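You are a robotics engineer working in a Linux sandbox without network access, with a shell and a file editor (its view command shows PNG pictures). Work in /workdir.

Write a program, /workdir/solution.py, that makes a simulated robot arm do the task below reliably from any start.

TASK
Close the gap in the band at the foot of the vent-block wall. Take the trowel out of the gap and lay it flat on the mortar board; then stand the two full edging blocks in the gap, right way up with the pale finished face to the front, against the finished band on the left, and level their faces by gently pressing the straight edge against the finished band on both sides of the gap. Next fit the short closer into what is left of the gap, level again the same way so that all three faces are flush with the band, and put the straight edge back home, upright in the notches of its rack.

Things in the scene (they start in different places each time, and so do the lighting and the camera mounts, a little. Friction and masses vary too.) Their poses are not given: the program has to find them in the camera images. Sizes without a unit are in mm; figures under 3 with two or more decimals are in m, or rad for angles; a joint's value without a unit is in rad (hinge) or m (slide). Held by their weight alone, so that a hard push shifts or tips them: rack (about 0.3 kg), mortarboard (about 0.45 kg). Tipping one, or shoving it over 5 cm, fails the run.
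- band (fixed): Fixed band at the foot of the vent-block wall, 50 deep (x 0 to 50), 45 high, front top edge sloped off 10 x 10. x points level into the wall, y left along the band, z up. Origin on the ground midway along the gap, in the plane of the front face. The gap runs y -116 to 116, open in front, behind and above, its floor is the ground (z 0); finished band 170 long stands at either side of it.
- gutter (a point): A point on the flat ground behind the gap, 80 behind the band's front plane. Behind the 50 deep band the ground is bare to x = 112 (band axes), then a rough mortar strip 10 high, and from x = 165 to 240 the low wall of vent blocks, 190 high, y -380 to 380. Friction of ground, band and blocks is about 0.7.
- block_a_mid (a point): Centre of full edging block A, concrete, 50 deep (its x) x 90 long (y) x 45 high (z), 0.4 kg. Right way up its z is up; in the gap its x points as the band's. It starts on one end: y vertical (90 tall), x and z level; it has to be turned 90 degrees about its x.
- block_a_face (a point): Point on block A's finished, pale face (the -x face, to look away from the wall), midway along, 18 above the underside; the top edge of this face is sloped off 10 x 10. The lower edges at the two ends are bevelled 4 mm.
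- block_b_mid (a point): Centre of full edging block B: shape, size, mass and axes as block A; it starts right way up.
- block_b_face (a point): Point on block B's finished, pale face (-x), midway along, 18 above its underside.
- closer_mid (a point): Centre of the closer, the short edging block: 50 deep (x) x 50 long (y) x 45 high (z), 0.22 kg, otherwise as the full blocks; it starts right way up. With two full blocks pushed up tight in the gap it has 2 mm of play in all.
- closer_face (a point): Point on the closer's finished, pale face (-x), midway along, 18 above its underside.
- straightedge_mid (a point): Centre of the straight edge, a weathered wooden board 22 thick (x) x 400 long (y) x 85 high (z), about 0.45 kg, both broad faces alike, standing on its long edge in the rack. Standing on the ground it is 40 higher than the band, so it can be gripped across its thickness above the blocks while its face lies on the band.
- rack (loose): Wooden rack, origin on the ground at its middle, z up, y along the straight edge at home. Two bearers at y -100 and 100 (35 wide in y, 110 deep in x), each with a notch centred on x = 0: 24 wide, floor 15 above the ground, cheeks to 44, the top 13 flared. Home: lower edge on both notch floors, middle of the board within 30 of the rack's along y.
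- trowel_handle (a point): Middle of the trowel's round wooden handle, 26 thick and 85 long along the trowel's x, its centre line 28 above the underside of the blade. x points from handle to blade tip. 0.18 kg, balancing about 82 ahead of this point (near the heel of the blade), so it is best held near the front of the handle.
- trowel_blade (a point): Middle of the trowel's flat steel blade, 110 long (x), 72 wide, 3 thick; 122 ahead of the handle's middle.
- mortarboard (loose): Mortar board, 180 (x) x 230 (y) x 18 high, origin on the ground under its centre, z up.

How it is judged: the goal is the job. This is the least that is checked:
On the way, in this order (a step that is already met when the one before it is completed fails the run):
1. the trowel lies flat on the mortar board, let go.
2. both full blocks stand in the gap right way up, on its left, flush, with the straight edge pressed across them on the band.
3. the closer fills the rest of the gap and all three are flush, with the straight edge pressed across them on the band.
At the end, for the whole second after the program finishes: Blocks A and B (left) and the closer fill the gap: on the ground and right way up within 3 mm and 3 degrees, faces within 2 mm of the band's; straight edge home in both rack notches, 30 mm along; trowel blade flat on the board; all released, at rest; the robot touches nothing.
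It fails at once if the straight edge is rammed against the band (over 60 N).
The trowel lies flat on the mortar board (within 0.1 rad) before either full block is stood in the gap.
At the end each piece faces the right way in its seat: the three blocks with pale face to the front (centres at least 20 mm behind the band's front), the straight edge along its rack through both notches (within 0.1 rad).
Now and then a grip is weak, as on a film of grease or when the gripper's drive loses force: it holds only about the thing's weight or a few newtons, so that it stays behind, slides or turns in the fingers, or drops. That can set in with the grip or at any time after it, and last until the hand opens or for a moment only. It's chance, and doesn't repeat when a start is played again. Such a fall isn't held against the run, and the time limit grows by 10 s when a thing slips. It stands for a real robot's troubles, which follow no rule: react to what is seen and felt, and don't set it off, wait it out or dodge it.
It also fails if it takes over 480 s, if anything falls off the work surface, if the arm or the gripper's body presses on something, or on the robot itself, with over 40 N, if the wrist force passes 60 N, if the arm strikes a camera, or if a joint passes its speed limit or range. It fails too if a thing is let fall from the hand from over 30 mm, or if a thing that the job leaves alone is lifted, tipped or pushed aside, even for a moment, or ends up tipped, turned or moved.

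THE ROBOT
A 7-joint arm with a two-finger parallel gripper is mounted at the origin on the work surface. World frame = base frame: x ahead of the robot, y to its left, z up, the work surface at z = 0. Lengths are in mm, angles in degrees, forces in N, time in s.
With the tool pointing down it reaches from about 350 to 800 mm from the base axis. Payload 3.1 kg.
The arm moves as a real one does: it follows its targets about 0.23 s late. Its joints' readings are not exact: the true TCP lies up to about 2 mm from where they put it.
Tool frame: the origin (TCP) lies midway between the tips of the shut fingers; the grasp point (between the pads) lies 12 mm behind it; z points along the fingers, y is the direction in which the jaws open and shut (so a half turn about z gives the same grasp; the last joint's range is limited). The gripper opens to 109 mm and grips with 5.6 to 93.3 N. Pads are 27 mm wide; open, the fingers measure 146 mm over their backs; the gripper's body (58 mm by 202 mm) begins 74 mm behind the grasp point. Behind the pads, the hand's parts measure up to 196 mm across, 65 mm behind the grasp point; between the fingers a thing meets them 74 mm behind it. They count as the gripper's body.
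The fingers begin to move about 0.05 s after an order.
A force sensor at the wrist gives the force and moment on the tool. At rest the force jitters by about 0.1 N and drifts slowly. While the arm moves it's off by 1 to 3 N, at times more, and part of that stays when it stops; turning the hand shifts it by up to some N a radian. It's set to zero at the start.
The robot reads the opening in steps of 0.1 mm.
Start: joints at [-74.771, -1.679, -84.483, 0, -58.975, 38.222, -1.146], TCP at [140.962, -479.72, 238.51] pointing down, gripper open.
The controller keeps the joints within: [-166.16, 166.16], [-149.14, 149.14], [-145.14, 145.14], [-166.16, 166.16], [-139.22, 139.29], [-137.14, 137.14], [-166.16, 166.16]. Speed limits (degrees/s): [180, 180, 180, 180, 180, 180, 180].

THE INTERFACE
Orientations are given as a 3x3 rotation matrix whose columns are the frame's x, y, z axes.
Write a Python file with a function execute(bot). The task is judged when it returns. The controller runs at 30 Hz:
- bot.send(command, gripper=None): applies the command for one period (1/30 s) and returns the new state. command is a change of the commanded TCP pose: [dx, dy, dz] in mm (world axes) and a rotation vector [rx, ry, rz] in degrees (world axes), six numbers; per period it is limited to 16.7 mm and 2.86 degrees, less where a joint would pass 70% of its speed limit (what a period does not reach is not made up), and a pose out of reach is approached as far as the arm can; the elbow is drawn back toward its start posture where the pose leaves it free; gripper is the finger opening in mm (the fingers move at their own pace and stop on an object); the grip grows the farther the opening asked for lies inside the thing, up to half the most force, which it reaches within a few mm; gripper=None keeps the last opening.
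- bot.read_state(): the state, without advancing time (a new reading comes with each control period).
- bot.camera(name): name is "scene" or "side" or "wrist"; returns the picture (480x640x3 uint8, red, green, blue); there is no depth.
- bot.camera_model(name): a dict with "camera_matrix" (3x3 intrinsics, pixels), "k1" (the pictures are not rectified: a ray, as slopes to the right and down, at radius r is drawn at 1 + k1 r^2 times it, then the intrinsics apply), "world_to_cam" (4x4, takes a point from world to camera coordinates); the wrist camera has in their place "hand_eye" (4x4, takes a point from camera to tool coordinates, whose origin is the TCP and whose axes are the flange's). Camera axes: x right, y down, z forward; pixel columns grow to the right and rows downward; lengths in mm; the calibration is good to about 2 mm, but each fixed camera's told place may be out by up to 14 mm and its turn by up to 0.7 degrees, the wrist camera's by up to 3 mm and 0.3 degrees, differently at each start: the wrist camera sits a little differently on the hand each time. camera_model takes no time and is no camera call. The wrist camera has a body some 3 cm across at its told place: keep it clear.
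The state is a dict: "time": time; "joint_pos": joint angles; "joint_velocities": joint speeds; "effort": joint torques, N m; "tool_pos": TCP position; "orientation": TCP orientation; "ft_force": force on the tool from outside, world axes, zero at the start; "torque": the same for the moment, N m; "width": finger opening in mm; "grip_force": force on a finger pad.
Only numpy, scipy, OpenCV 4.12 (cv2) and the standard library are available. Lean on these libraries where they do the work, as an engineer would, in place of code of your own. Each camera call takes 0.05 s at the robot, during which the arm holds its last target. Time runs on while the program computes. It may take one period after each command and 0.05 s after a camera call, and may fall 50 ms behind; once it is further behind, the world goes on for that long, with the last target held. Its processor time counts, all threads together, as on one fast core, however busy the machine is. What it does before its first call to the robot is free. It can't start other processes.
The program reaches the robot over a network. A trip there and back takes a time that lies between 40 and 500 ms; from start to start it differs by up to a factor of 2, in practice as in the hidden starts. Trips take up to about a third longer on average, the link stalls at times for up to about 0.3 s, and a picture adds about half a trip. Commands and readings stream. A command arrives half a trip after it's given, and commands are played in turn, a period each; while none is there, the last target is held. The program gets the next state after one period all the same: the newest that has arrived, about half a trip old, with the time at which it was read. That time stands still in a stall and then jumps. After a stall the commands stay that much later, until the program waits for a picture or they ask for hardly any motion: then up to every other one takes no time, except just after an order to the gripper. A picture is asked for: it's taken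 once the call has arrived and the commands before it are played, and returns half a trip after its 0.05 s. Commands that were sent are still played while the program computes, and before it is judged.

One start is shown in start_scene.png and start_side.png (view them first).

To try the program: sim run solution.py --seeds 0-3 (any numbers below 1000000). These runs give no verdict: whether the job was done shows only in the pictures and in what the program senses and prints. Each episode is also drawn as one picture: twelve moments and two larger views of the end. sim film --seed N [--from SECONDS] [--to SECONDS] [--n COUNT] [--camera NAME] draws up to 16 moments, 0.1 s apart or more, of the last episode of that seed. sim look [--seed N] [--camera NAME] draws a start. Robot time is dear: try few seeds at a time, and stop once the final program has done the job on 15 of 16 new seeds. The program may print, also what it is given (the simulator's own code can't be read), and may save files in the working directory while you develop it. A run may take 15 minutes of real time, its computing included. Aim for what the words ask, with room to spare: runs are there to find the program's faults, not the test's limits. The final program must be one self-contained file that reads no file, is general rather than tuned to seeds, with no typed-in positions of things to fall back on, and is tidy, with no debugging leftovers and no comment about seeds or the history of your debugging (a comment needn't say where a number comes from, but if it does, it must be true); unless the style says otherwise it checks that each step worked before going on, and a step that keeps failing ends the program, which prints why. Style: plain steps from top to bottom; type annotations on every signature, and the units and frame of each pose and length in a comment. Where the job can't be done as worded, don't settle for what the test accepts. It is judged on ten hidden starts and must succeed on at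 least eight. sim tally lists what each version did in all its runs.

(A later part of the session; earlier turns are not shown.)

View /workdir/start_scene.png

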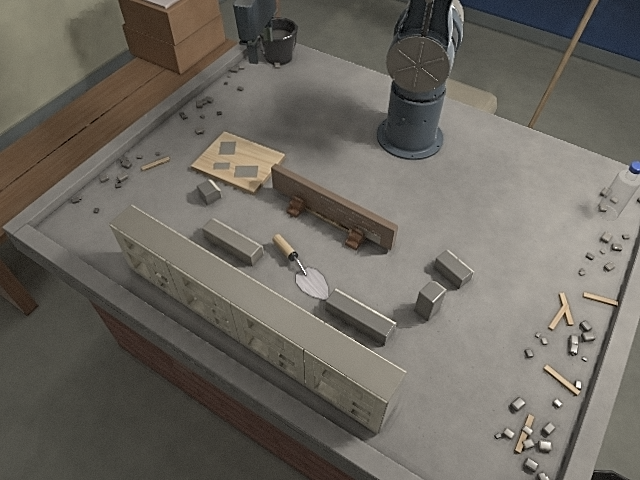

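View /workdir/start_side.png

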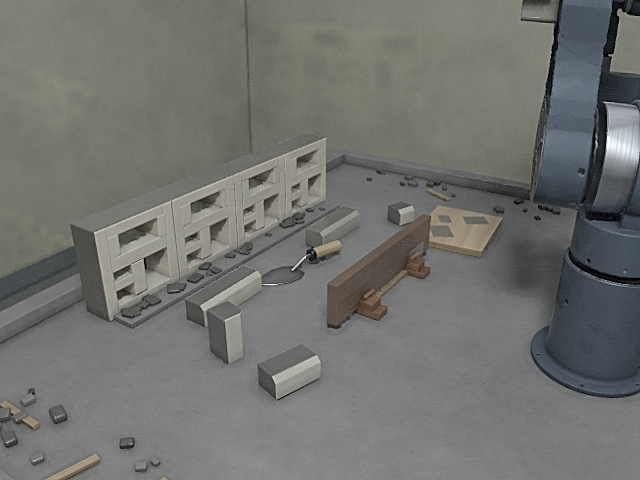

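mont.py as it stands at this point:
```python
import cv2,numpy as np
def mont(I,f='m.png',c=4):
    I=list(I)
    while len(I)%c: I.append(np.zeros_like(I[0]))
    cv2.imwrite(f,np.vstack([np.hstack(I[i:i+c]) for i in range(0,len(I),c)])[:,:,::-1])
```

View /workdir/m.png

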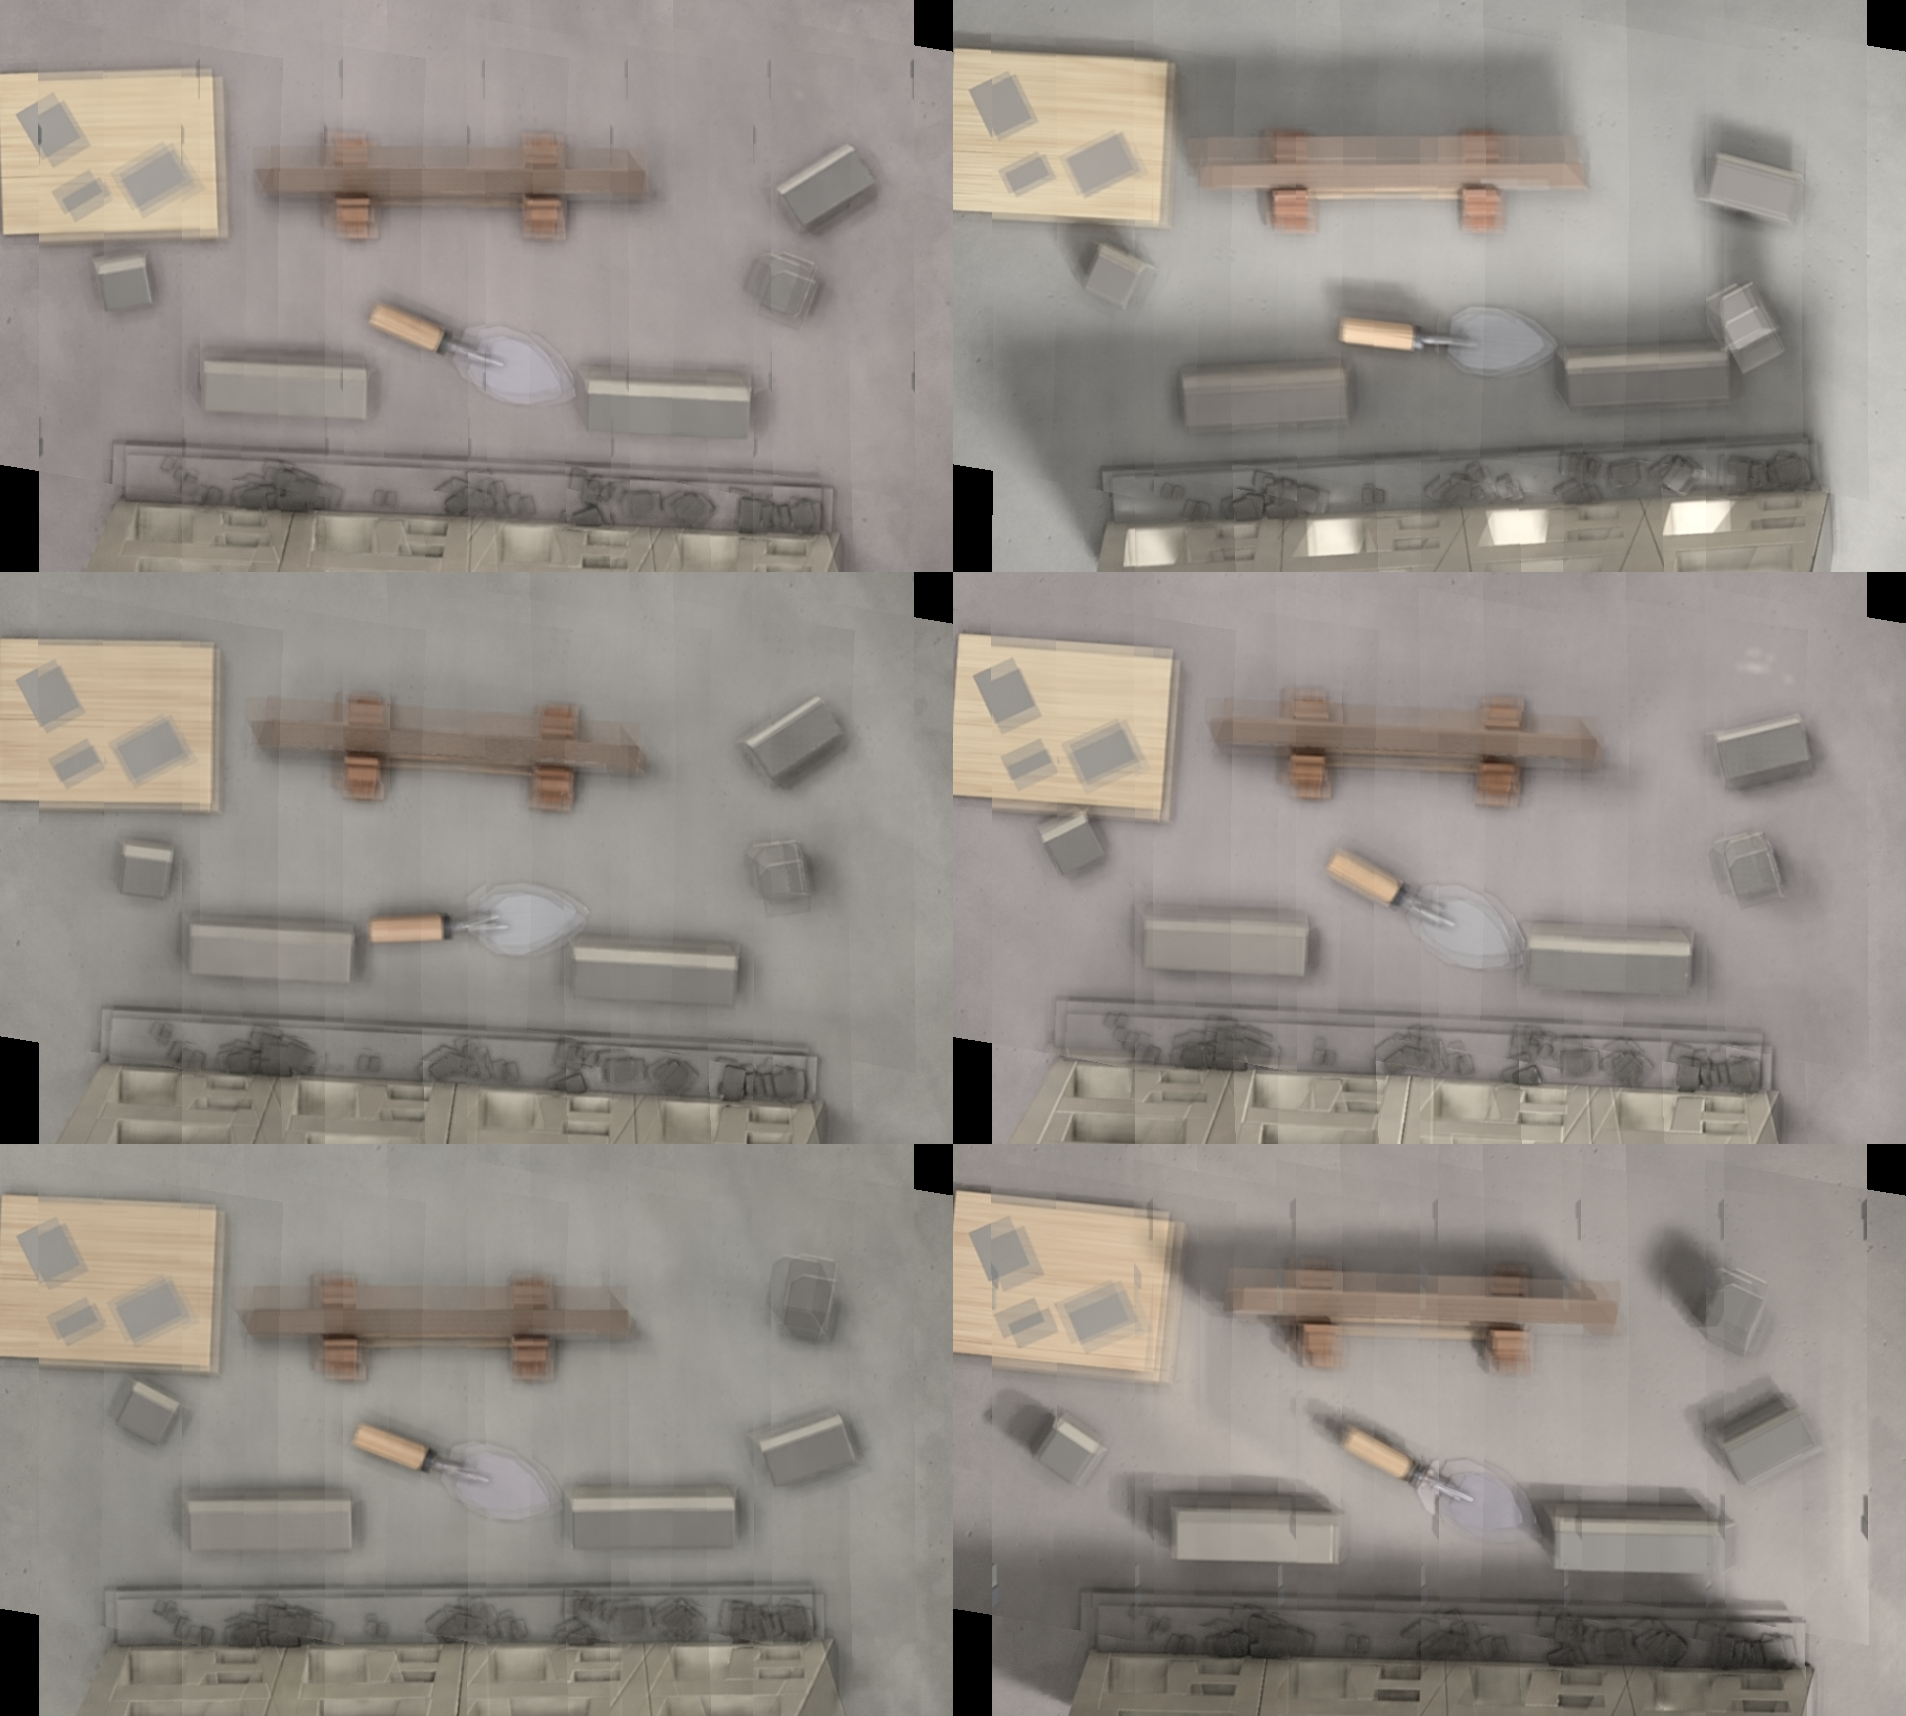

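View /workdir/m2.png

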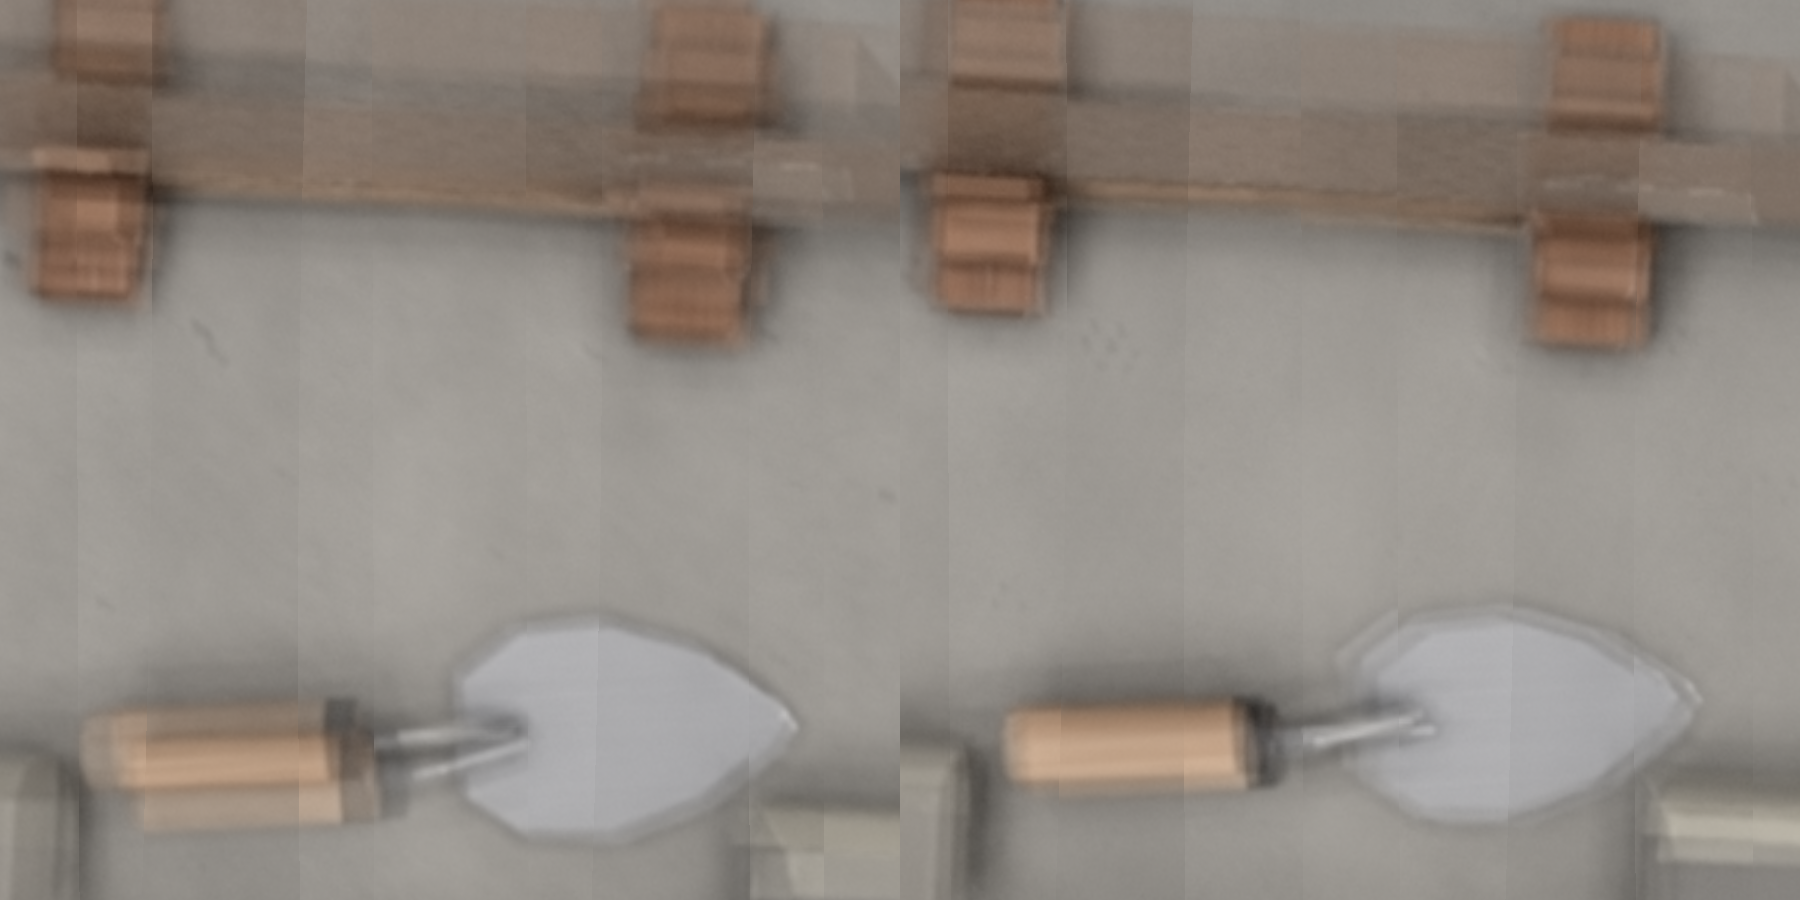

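```bash
cd /workdir; cat > part1.py <<'E'
"""Close the gap in the edging band: clear the trowel, set three blocks, level them with the straight edge.

Units: mm, degrees, N, s. A pose is a 4x4 matrix that takes a point from a thing's own frame to the
world (robot base) frame, unless its comment names another frame.
Things are found by matching the edges of their known shapes to pictures from the wrist camera.
"""
from __future__ import annotations

import itertools
from dataclasses import dataclass
from typing import Any, Callable, Iterable, Sequence

import cv2
import numpy as np
from scipy.optimize import least_squares
from scipy.spatial import ConvexHull
from scipy.spatial.transform import Rotation

Array = np.ndarray
UP = np.array([0.0, 0.0, 1.0])


class StepFailed(Exception):
    """A step did not work; the text says why."""


# ---------------------------------------------------------------- poses

def shift(x: float = 0.0, y: float = 0.0, z: float = 0.0) -> Array:
    """Pose of a pure translation, mm."""
    pose = np.eye(4)
    pose[:3, 3] = x, y, z
    return pose


def turn(axis: str, angle: float) -> Array:
    """Pose of a pure rotation about 'x', 'y' or 'z', degrees."""
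    pose = np.eye(4)
    pose[:3, :3] = Rotation.from_euler(axis, angle, degrees=True).as_matrix()
    return pose


def nudge(pose: Array, step: Array) -> Array:
    """The pose moved by step[:3] (mm) and turned about its origin by step[3:] (degrees), in its parent's axes."""
    moved = pose.copy()
    moved[:3, :3] = cv2.Rodrigues(np.radians(step[3:]))[0] @ pose[:3, :3]
    moved[:3, 3] += step[:3]
    return moved


def apply(pose: Array, points: Array) -> Array:
    return np.asarray(points, float) @ pose[:3, :3].T + pose[:3, 3]


def relative(frame: Array, pose: Array) -> Array:
    """The pose expressed in the given frame."""
    return np.linalg.solve(frame, pose)


def heading(vector: Array) -> float:
    """Direction of a vector seen from above, degrees from world x."""
    return float(np.degrees(np.arctan2(vector[1], vector[0])))


def angle_of(pose: Array) -> float:
    """Size of a pose's rotation, degrees."""
    return float(np.degrees(Rotation.from_matrix(pose[:3, :3]).magnitude()))


# ---------------------------------------------------------------- shapes

def box(x: Sequence[float], y: Sequence[float], z: Sequence[float]) -> Array:
    """Corners of a box from its three ranges, mm."""
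    return np.array(list(itertools.product(x, y, z)), float)


class Shape:
    """A rigid thing made of convex parts, each given by its corners (mm, the thing's own frame)."""

    def __init__(self, *parts: Array, piece: float = 24.0) -> None:
        self.parts = parts
        self.corners = np.vstack(parts)
        self.planes = []        # per part: rows (outward normal, offset)
        ends, sides = [], []    # per edge piece: its two ends, and the normals of the two faces that meet there
        for part in parts:
            hull = ConvexHull(part)
            self.planes.append(np.unique(hull.equations.round(6), axis=0))
            for i, neighbours in enumerate(hull.neighbors):
                for j in neighbours[neighbours > i]:
                    normals = hull.equations[[i, j], :3]
                    if normals[0] @ normals[1] < 0.999:
                        a, b = part[np.intersect1d(hull.simplices[i], hull.simplices[j])]
                        cuts = np.linspace(a, b, int(np.ceil(np.linalg.norm(b - a) / piece)) + 1)
                        ends += list(zip(cuts, cuts[1:]))
                        sides += [normals] * (len(cuts) - 1)
        self.ends, self.sides = np.array(ends), np.array(sides)
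        self.outline = np.unique(self.ends.reshape(-1, 3).round(3), axis=0)

    def distance(self, points: Array) -> Array:
        """Lower bound of the distance (mm) from points in the shape's frame to it; negative inside."""
        return np.min([(points @ p[:, :3].T + p[:, 3]).max(-1) for p in self.planes], axis=0)

    def resting(self, pose: Array, floor: float = 0.0) -> Array:
        """The pose raised or lowered so that the shape's lowest corner is at height floor (mm, world)."""
        return shift(z=floor - apply(pose, self.corners)[:, 2].min()) @ pose


def edging(length: float, bevel: float) -> Array:
    """Corners of a length of edging, mm about its centre: sloped front top edge, bevelled lower ends."""
    half = length / 2
    rings = [((-25, 25), half - bevel, -22.5), ((-25, 25), half, bevel - 22.5),
             ((-25,), half, 12.5), ((-15, 25), half, 22.5)]
    return np.unique(np.vstack([box(x, (-y, y), (z,)) for x, y, z in rings]), axis=0)


GAP = 116.0         # half the gap's length, mm
BAND = Shape(edging(170, 0) + (25, 201, 22.5), edging(170, 0) + (25, -201, 22.5))
WALL = Shape(box((165, 240), (-380, 380), (0, 190)), box((112, 165), (-380, 380), (0, 25)))  # band frame
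FULL_BLOCK = Shape(edging(90, 4))
CLOSER = Shape(edging(50, 4))
STRAIGHT_EDGE = Shape(box((-11, 11), (-200, 200), (-42.5, 42.5)))
MORTAR_BOARD = Shape(box((-90, 90), (-115, 115), (0, 18)))
RACK_FEET = Shape(*(box((-55, 55), (y - 17.5, y + 17.5), (0, 15)) for y in (-100, 100)), piece=18)
RACK = Shape(*RACK_FEET.parts, *(box((-38, 38), (y - 17.5, y + 17.5), (15, 44)) for y in (-100, 100)))
TROWEL = Shape(     # origin in the middle of the handle; the blade's outline is measured in pictures
    np.array([(x, 13 * np.cos(a), 13 * np.sin(a)) for x in (-42.5, 36) for a in np.arange(12) * np.pi / 6]),
    np.vstack([box((x,), {-y, y}, (-28, -26)) for x, y in ((67, 17), (88, 33), (115, 36), (148, 22), (177, 0))]),
    piece=30)


# ---------------------------------------------------------------- seeing

class View:
    """A wrist picture with the tool pose it was taken from."""

    def __init__(self, picture: Array, tool: Array, width: float, model: dict[str, Any]) -> None:
        self.tool, self.model = tool, model
        log = cv2.GaussianBlur(np.log(picture.astype(np.float32) + 12), (0, 0), 0.7)
        mix = np.array([[1 / 3, 1 / 3, 1 / 3], [1.5, -1.5, 0], [1, 1, -2]], np.float32)
        self.colour = cv2.transform(log, mix)       # brightness, redness, yellowness
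        # The fingers and the hand's body hide the lower part of the picture (points in mm, tool frame).
        hand = np.array([(-15, width / 2 - 5, 3), (-15, 5 - width / 2, 3), (-29, 0, -86)])
        (left, tips), (right, _), (_, body) = self.project(apply(tool, hand))
        self.free = np.zeros(picture.shape[:2], np.uint8)
        self.free[4:int(tips), 4:-4] = 1
        self.free[4:int(body), int(left):int(right)] = 1

    def camera(self) -> Array:
        return self.tool @ self.model["hand_eye"]

    def project(self, points: Array, camera: Array | None = None) -> Array:
        """Pixels of world points (mm); points far outside the field of view stay outside."""
        camera = self.camera() if camera is None else camera
        local = (points - camera[:3, 3]) @ camera[:3, :3]
        ray = local[..., :2] / np.maximum(local[..., 2:], 1.0)
        bend = 1 + self.model["k1"] * np.minimum((ray ** 2).sum(-1, keepdims=True), 1.5)
        matrix = self.model["camera_matrix"]
        return ray * bend * np.diag(matrix)[:2] + matrix[:2, 2]

    def sample(self, pixels: Array) -> tuple[Array, Array]:
        """Colour at the pixels, and whether the hand leaves each of them in sight."""
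        grid = pixels.reshape(len(pixels), -1, 2).astype(np.float32)
        colour = cv2.remap(self.colour, grid, None, cv2.INTER_LINEAR)
        free = cv2.remap(self.free, grid, None, cv2.INTER_NEAREST)
        return colour.reshape(*pixels.shape[:-1], 3), free.reshape(pixels.shape[:-1]) > 0


@dataclass
class Edges:
    """Pieces of a shape's edges matched in one view."""
    view: View
    points: Array       # middles of the pieces, mm, shape frame
    pixels: Array       # where the picture shows them
    normals: Array      # unit vectors across them, in the picture
    strength: Array     # 0 (no edge there) to 1

    def errors(self, pose: Array, camera: Array | None = None) -> Array:
        """Weighted distance from each projected piece to its match, pixels."""
        offset = self.view.project(apply(pose, self.points), camera) - self.pixels
        return (offset * self.normals).sum(1) * self.strength


def match_edges(shape: Shape, pose: Array, view: View, reach: float) -> Edges | None:
    """Look up to reach pixels to either side of each visible edge piece for a step in colour."""
    sight = relative(pose, view.camera())[:3, 3] - shape.ends.mean(1)
    facing = np.einsum("nij,nj->ni", shape.sides, sight) > 0
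    sharp = (shape.sides[:, 0] * shape.sides[:, 1]).sum(1) < 0.8
    ends = shape.ends[facing.any(1) & (sharp | ~facing.all(1))]
    a, b = view.project(apply(pose, ends)).transpose(1, 0, 2)
    length = np.linalg.norm(b - a, axis=1)
    keep = (length > 6) & (np.abs((a + b) / 2 - (320, 240)) < (320, 240)).all(1)
    if not keep.any():
        return None
    ends, a, b = ends[keep], a[keep], b[keep]
    normals = (b - a)[:, ::-1] * (1, -1) / length[keep, None]
    offsets = np.arange(-reach - 1, reach + 1.1, 0.5)
    along = a[:, None] + np.linspace(0.1, 0.9, 8)[:, None] * (b - a)[:, None]
    colour, free = view.sample(along[:, :, None] + offsets[:, None] * normals[:, None, None])
    profile = colour.mean(1)
    slope = np.linalg.norm(profile[:, 2:] - profile[:, :-2], axis=2)
    offsets = offsets[1:-1]
    peaks = (slope[:, 1:-1] >= slope[:, 2:]) & (slope[:, 1:-1] >= slope[:, :-2])
    strength = slope[:, 1:-1] ** 2 / (slope[:, 1:-1] ** 2 + 0.02 ** 2) * peaks
    best = (np.sqrt(slope[:, 1:-1]) * strength * np.exp(-(offsets[1:-1] / reach) ** 2)).argmax(1)
    rows = np.arange(len(best))
    before, top, after = (slope[rows, best + k] for k in range(3))
    found = offsets[best + 1] + np.clip(0.25 * (after - before) / (2 * top - before - after + 1e-9), -0.25, 0.25)
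    seen = free.all((1, 2))
    if not seen.any():
        return None
    pixels = view.project(apply(pose, ends.mean(1))) + found[:, None] * normals
    return Edges(view, ends.mean(1)[seen], pixels[seen], normals[seen], strength[rows, best][seen])


def all_edges(shape: Shape, pose: Array, views: Iterable[View], reach: float) -> list[Edges]:
    return [edges for view in views if (edges := match_edges(shape, pose, view, reach))]


def edge_score(shape: Shape, pose: Array, views: Sequence[View]) -> float:
    """Share (0 to 1) of the shape's visible edges that the pictures show where the pose puts them."""
    matches = all_edges(shape, pose, views, 1.5)
    return float(sum(m.strength.sum() for m in matches) / (sum(len(m.strength) for m in matches) + 3))


LEVEL = np.eye(6)[[0, 1, 5]]    # the ways a thing standing on the ground can move: x, y, turn about z
FREE = np.eye(6)


def refine(shape: Shape, pose: Array, views: Sequence[View], ways: Array = LEVEL,
           reaches: Sequence[float] = (6, 4, 2.5, 2)) -> Array:
    """Move the pose along the given ways (rows of nudge steps) until the shape's edges fit the views."""
    for reach in reaches:
        matches = all_edges(shape, pose, views, reach)

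        def errors(step: Array) -> Array:
            moved = nudge(pose, step @ ways)
            return np.concatenate([m.errors(moved) for m in matches] + [0.05 * step])

        fit = least_squares(errors, np.zeros(len(ways)), loss="soft_l1", f_scale=reach / 6, max_nfev=6)
        pose = nudge(pose, fit.x @ ways)
    return pose


def pale_score(shape: Shape, pose: Array, views: Sequence[View]) -> float:
    """How much yellower a block looks where the pose puts its finished face and slope than on its other faces."""
    half = shape.corners[:, 1].max()
    ys = np.linspace(-half + 8, half - 8, 5)
    faces = [(box((-25,), ys, (-14, -5, 6)), (-1, 0, 0)), (box((-20,), ys, (17.5,)), (-0.7, 0, 0.7)),
             (box((25,), ys, (-14, 0, 17)), (1, 0, 0)), (box((-9, 5, 20), ys, (22.5,)), (0, 0, 1)),
             (box((-20, 0, 20), ys, (-22.5,)), (0, 0, -1))]
    faces += [(box((-16, 0, 19), (side * half,), (-13, 0, 11)), (0, side, 0)) for side in (-1, 1)]
    pale, grey = [], []
    for view in views:
        sight = relative(pose, view.camera())[:3, 3]
        colours = [view.sample(view.project(apply(pose, points))) for points, _ in faces]
        yellow = [colour[free, 2] if (sight - points[0]) @ normal > 0.2 * np.linalg.norm(sight) else np.empty(0)
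                  for (colour, free), (points, normal) in zip(colours, faces)]
        pale += list(np.concatenate(yellow[:2]))
        grey += list(np.concatenate(yellow[2:]))
    if not grey:
        return 0.0
    # Yellow where the face should be counts for the pose; yellow anywhere else counts against it.
    base = np.percentile(pale + grey, 25)
    stray = np.clip(np.array(grey) - base - 0.04, 0, 0.15).sum() / (len(grey) / 3 + 3)
    return float((np.clip(np.array(pale) - base, 0, 0.15).sum() / (len(pale) + 3) - stray) / 0.15)


class Plan:
    """The views' edges drawn from above on level planes, for searching a square of the work surface."""
    CELL = 2.0      # mm

    def __init__(self, views: Sequence[View], centre: Array, half: Sequence[float]) -> None:
        self.views = views
        axes = [np.arange(c - h, c + h, self.CELL) for c, h in zip(centre, half)]
        self.grid = np.stack(np.meshgrid(*axes), -1)        # world x, y of each cell, mm
        self.layers: dict[int, Array] = {}

    def points(self, height: float) -> Array:
        return np.dstack([self.grid, np.full(self.grid.shape[:2], height)])

    def layer(self, height: int) -> Array:
        """Edge direction (as a doubled-angle vector) averaged over the views: edges at this height add up."""
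        if height not in self.layers:
            total, count = np.zeros(self.grid.shape, np.float32), np.zeros(self.grid.shape[:2], np.float32)
            for view in self.views:
                colour, free = view.sample(view.project(self.points(height)))
                free = cv2.erode(free.astype(np.uint8), None)
                dx, dy = (cv2.Sobel(colour, -1, *order, scale=1 / 8) for order in ((1, 0), (0, 1)))
                xx, yy, xy = (cv2.transform(a * b, np.ones((1, 3))) for a, b in ((dx, dx), (dy, dy), (dx, dy)))
                total += np.dstack([xx - yy, 2 * xy]) * (free / (xx + yy + 0.025 ** 2))[..., None]
                count += free
            self.layers[height] = cv2.GaussianBlur(total / (count[..., None] + 0.5), (0, 0), 0.7)
        return self.layers[height]

    def candidates(self, shape: Shape, rest: Array, allowed: Callable[[Array], Array], count: int) -> list[Array]:
        """Best places for the top outline of a shape that rests as in pose rest, but anywhere and at any heading."""
        ends = apply(rest, shape.ends)
        height = ends[..., 2].max()
        if shape is TROWEL:
            height = rest[2, 3] - 26    # the blade is the trowel's clearest level outline
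        ends = ends[(np.abs(ends[..., 2] - height) < 0.1).all(1), :, :2] / self.CELL
        layer = self.layer(round(height))
        radius = int(np.linalg.norm(ends, axis=2).max()) + 2
        best, best_heading = np.full(layer.shape[:2], -1.0), np.zeros(layer.shape[:2])
        for yaw in np.linspace(0, 360, 4 * int(np.clip(radius * 0.6, 12, 40)), endpoint=False):
            a, b = (ends @ turn("z", yaw)[:2, :2].T).transpose(1, 0, 2)
            dx, dy = (b - a).T
            cells = np.rint(np.linspace(a, b, 16) + radius).astype(int)
            score = np.zeros(layer.shape[:2], np.float32)
            for channel, weight in enumerate((dy * dy - dx * dx, -2 * dx * dy)):
                kernel = np.zeros((2 * radius + 1,) * 2, np.float32)
                np.add.at(kernel, (cells[..., 1], cells[..., 0]), weight / np.hypot(dx, dy))
                score += cv2.filter2D(layer[..., channel], -1, kernel, borderType=cv2.BORDER_CONSTANT)
            best_heading[score > best] = yaw
            best = np.maximum(best, score)
        best[~allowed(self.points(rest[2, 3]))] = -1
        poses = []
        for _ in range(count):
            cell = np.unravel_index(best.argmax(), best.shape)
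            if best[cell] > 0:
                poses.append(shift(*self.grid[cell]) @ turn("z", best_heading[cell]) @ rest)
            best[np.linalg.norm(self.grid - self.grid[cell], axis=2) < 20] = -1
        return poses


def top_centre(shape: Shape, pose: Array) -> Array:
    """Middle of the shape's highest face, mm, world."""
    corners = apply(pose, shape.corners)
    top = corners[corners[:, 2] > corners[:, 2].max() - 0.1]
    return (top.max(0) + top.min(0)) / 2


def search(plan: Plan, shape: Shape, rests: Sequence[Array], others: Sequence[tuple[Shape, Array]] = (),
           count: int = 2) -> tuple[float, Array]:
    """Score and pose of the best match of a shape that rests in one of the given ways, clear of the others."""
    block = shape in (FULL_BLOCK, CLOSER)

    def allowed(points: Array) -> Array:
        clear = np.ones(points.shape[:2], bool)
        for other, pose in others:
            clear &= other.distance(apply(np.linalg.inv(pose), points)) > 12
        return clear

    def judge(pose: Array) -> tuple[float, Array]:
        return edge_score(shape, pose, plan.views) + (0.25 * pale_score(shape, pose, plan.views) if block else 0), pose

    results = [(-1.0, np.eye(4))]
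    for rest in rests:
        for pose in plan.candidates(shape, rest, allowed, count):
            # A top outline fits as well after a half turn, and a nearly square one after a quarter turn.
            centre = shift(*top_centre(shape, pose))
            for yaw in {TROWEL: (0,), FULL_BLOCK: (0, 90, 180, 270), CLOSER: (0, 90, 180, 270)}.get(shape, (0, 180)):
                guess = centre @ turn("z", yaw) @ relative(centre, pose)
                results.append(judge(refine(shape, guess, plan.views, reaches=(5, 3))))
    results.sort(key=lambda result: -result[0])
    return max((judge(refine(shape, pose, plan.views)) for _, pose in results[:4]), key=lambda result: result[0])


def calibrate(things: Sequence[tuple[Shape, Array]], views: Sequence[View]) -> Array:
    """The wrist camera's pose in the tool frame that makes all views agree on where the things stand."""
    told = views[0].model["hand_eye"]
    matches = [all_edges(shape, pose, views, 4) for shape, pose in things]

    def errors(step: Array) -> Array:
        mount = nudge(told, step[:6])
        poses = [nudge(pose, s @ LEVEL) for (_, pose), s in zip(things, step[6:].reshape(-1, 3))]
        return np.concatenate([m.errors(pose, m.view.tool @ mount) for pose, group in zip(poses, matches)
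                               for m in group] + [step[:3] / 2, step[3:6] / 0.2])

    fit = least_squares(errors, np.zeros(6 + 3 * len(things)), loss="soft_l1", f_scale=0.5, max_nfev=10)
    return nudge(told, fit.x[:6])
E
cat > tv.py <<'E'
import sys,pickle,glob,time;from part1 import *;from mont import *
cv2.setNumThreads(1)
np.set_printoptions(precision=2,suppress=True,linewidth=150)
def load(f):
    M,log,sh=pickle.load(open(f,'rb'));m=dict(M['wrist']);V=[]
    for n,im,s in sh:
        if n=='wrist':
            T=np.eye(4);T[:3,:3]=s['orientation'];T[:3,3]=s['tool_pos'];v=View(im,T,s['width'],m);v.im=im;V.append(v)
    return m,V
def draw(v,things,k=1):
    im=cv2.resize(v.im,None,fx=k,fy=k,interpolation=cv2.INTER_CUBIC)
    for sh,p in things:
        sight = relative(p, v.camera())[:3, 3] - sh.ends.mean(1)
        e=sh.ends[(np.einsum("nij,nj->ni", sh.sides, sight) > 0).any(1)]
        for a,b in (v.project(apply(p,e))+.5)*k-.5:
            if abs(a).max()<3000 and abs(b).max()<3000: cv2.line(im,tuple((a*16).astype(int)),tuple((b*16).astype(int)),(255,0,0),1,cv2.LINE_AA,4)
    return im
if __name__=='__main__':
  I=[]
  for f in sorted(glob.glob('d/v_*')):
    m,V=load(f);print(f)
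    P=Plan(V,np.array([520,0]),(280,560));th=[]
    for n,sh,rests in[('band',BAND,[np.eye(4)]),('se',STRAIGHT_EDGE,[shift(z=57.5)]),('board',MORTAR_BOARD,[np.eye(4)]),('trowel',TROWEL,[shift(z=28)]),('B',FULL_BLOCK,[shift(z=22.5)]),('A',FULL_BLOCK,[shift(z=45)@turn('x',a) for a in(90,-90)]),('C',CLOSER,[shift(z=22.5)])]:
        t=time.process_time();s,p=search(P,sh,rests,th);th.append((sh,p))
        print(n,round(s,2),p[:3,3],round(heading(p[:3,0]),1),p[2,1].round(),'t',round(time.process_time()-t,1),round(pale_score(sh,p,V),2) if n in'ABC' else '')
    t=time.process_time();h0=m['hand_eye']
    for i in range(2):
        m['hand_eye']=calibrate(th,V);th=[(s,refine(s,p,V)) for s,p in th]
        print(m['hand_eye'][:3,3]-h0[:3,3],Rotation.from_matrix(m['hand_eye'][:3,:3]@h0[:3,:3].T).as_rotvec(degrees=True),[round(edge_score(s,p,V),2) for s,p in th],time.process_time()-t)
    r=refine(RACK_FEET,th[1][1]@shift(z=-57.5),V,reaches=(10,6,4,2.5,2));print('rack',relative(th[1][1],r)[:3,3],heading(relative(th[1][1],r)[:3,0]),edge_score(RACK_FEET,r,V));th.append((RACK_FEET,r))
    I+=[draw(V[i],th) for i in(1,4,9)]
  mont(I,c=3)
E
OMP_NUM_THREADS=1 OPENBLAS_NUM_THREADS=1 python3 tv.py
```

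View /workdir/m.png

```text
d/v_281.38.pk
band 0.54 [640.01   2.86   0.  ] -4.6 0.0 t 16.2 
se 0.7 [438.68 -24.88  57.5 ] -0.5 0.0 t 12.5 
board 0.83 [ 405.96 -387.84    0.  ] 1.8 0.0 t 9.1 
trowel 0.59 [600.5  -63.43  28.  ] 66.7 0.0 t 10.0 
B 0.8 [442.73 366.71  22.5 ] 31.8 0.0 t 7.8 0.28
A 0.83 [550.22 323.87  45.  ] -20.8 1.0 t 10.1 0.27
C 0.82 [ 548.33 -369.12   22.5 ] 9.8 0.0 t 4.0 0.45
[ 1.92 -1.56 -2.89] [-0.03 -0.15  0.51] [0.53, 0.86, 0.83, 0.64, 0.78, 0.77, 0.75] 0.8264285970000032
[ 2.8  -1.58 -3.77] [ 0.01 -0.23  0.63] [0.53, 0.86, 0.82, 0.65, 0.79, 0.79, 0.74] 1.5088209660000018
rack [  0.21  -5.8  -57.5 ] 0.028526057040147913 0.6544737815856934
d/v_294.20.pk
band 0.48 [694.45  31.43   0.  ] -177.2 0.0 t 10.8 
se 0.49 [434.97 -41.26  57.5 ] -179.8 0.0 t 8.4 
board 0.69 [ 386.79 -393.92    0.  ] 176.9 0.0 t 7.5 
trowel 0.5 [601.54 -41.58  28.  ] 82.3 0.0 t 8.6 
B 0.62 [444.72 342.4   22.5 ] -14.2 0.0 t 6.3 0.41
A 0.81 [587.88 333.15  45.  ] 29.1 1.0 t 8.0 0.6
C 0.16 [ 466.61 -140.28   22.5 ] -11.1 0.0 t 4.4 -0.84
[ 0.44 -1.04 -1.05] [ 0.03 -0.1   0.4 ] [0.51, 0.6, 0.87, 0.54, 0.58, 0.73, 0.41] 0.8501154160000226
[ 0.07 -3.23 -0.9 ] [-0.16 -0.08  0.53] [0.52, 0.58, 0.88, 0.57, 0.66, 0.71, 0.33] 1.6056372970000155
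rack [  0.32   5.68 -57.5 ] -0.04974790547208154 0.5252910256385803
d/v_303.57.pk
band 0.47 [632.79 -12.35   0.  ] -1.8 0.0 t 10.6 
se 0.7 [431.09 -29.73  57.5 ] 176.4 0.0 t 8.5 
board 0.78 [ 403.43 -390.04    0.  ] -0.8 0.0 t 7.3 
trowel 0.59 [628.65 -61.48  28.  ] 92.7 0.0 t 8.2 
B 0.71 [422.59 334.98  22.5 ] 33.3 0.0 t 5.5 0.24
A 0.79 [567.24 321.21  45.  ] 7.4 1.0 t 7.5 0.47
C 0.85 [ 565.26 -346.66   22.5 ] -6.4 0.0 t 4.0 0.58
[-0.62 -1.38  0.85] [-0.04  0.07  0.44] [0.5, 0.79, 0.8, 0.68, 0.77, 0.7, 0.8] 0.8125302410000188
[-0.88 -0.93  0.32] [0.07 0.03 0.54] [0.53, 0.8, 0.81, 0.7, 0.79, 0.73, 0.82] 1.5098282380000114
rack [  0.08  -9.36 -57.5 ] 0.026028378355323456 0.6711514592170715
d/v_319.79.pk
band 0.68 [629.59 -10.52   0.  ] -2.9 0.0 t 9.3 
se 0.75 [426.71 -25.33  57.5 ] 177.4 0.0 t 9.7 
board 0.81 [ 404.49 -388.4     0.  ] -4.3 0.0 t 8.4 
trowel 0.5 [577.34 -58.34  28.  ] 59.3 0.0 t 8.9 
B 0.8 [431.63 350.41  22.5 ] 13.2 0.0 t 5.4 0.31
A 0.83 [558.56 337.12  45.  ] 13.1 1.0 t 7.4 0.41
C 0.84 [ 535.42 -374.62   22.5 ] 26.6 0.0 t 3.8 0.48
[-0.38 -1.77 -0.38] [-0.26 -0.02  0.28] [0.79, 0.83, 0.85, 0.59, 0.81, 0.77, 0.77] 0.6292140550000056
[-0.89 -2.38 -1.14] [-0.33 -0.02  0.34] [0.79, 0.84, 0.88, 0.63, 0.84, 0.8, 0.81] 1.3336958300000106
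rack [  0.04   3.   -57.5 ] -0.006663479644353861 0.6610921025276184
d/v_331.68.pk
band 0.66 [624.98 -15.66   0.  ] 0.4 0.0 t 9.5 
se 0.64 [434.88 -41.76  57.5 ] 179.9 0.0 t 8.8 
board 0.8 [ 388.91 -390.44    0.  ] 177.5 0.0 t 7.9 
trowel 0.6 [573.52 -79.99  28.  ] 69.1 0.0 t 8.5 
B 0.8 [571.34 346.99  22.5 ] 19.0 0.0 t 5.5 0.46
A 0.74 [417.48 346.11  45.  ] -9.7 1.0 t 7.2 -0.09
C 0.84 [ 531.69 -345.96   22.5 ] -27.7 0.0 t 3.5 0.64
[ 1.93 -2.28 -0.16] [-0.08 -0.15  0.49] [0.79, 0.87, 0.85, 0.64, 0.76, 0.76, 0.8] 0.629309577000015
[ 2.49 -2.06 -0.28] [-0.03 -0.22  0.52] [0.78, 0.87, 0.85, 0.64, 0.78, 0.75, 0.81] 1.1516193159999943
rack [ -0.03   1.72 -57.5 ] 0.02116792343445174 0.6500401496887207
d/v_350.57.pk
band 0.77 [643.49  17.18   0.  ] -1.6 0.0 t 9.9 
se 0.72 [422.95  -4.86  57.5 ] -1.9 0.0 t 7.5 
board 0.63 [ 390.88 -391.99    0.  ] -6.0 0.0 t 8.0 
trowel 0.47 [579.28 -40.3   28.  ] 58.9 0.0 t 8.5 
B 0.74 [565.66 353.9   22.5 ] 27.6 0.0 t 5.7 0.57
A 0.55 [428.56 319.45  45.  ] -24.6 1.0 t 6.7 0.0
C 0.79 [ 574.53 -379.39   22.5 ] -34.0 0.0 t 4.1 0.52
[ 2.48 -0.64 -1.36] [-0.08 -0.05  0.26] [0.83, 0.81, 0.82, 0.66, 0.76, 0.73, 0.72] 0.819681955999954
[ 2.57 -0.69 -2.  ] [-0.08  0.02  0.31] [0.86, 0.81, 0.9, 0.67, 0.8, 0.71, 0.79] 1.4756540989999962
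rack [ -0.65  -9.3  -57.5 ] -0.01010536129751491 0.6037408709526062
```

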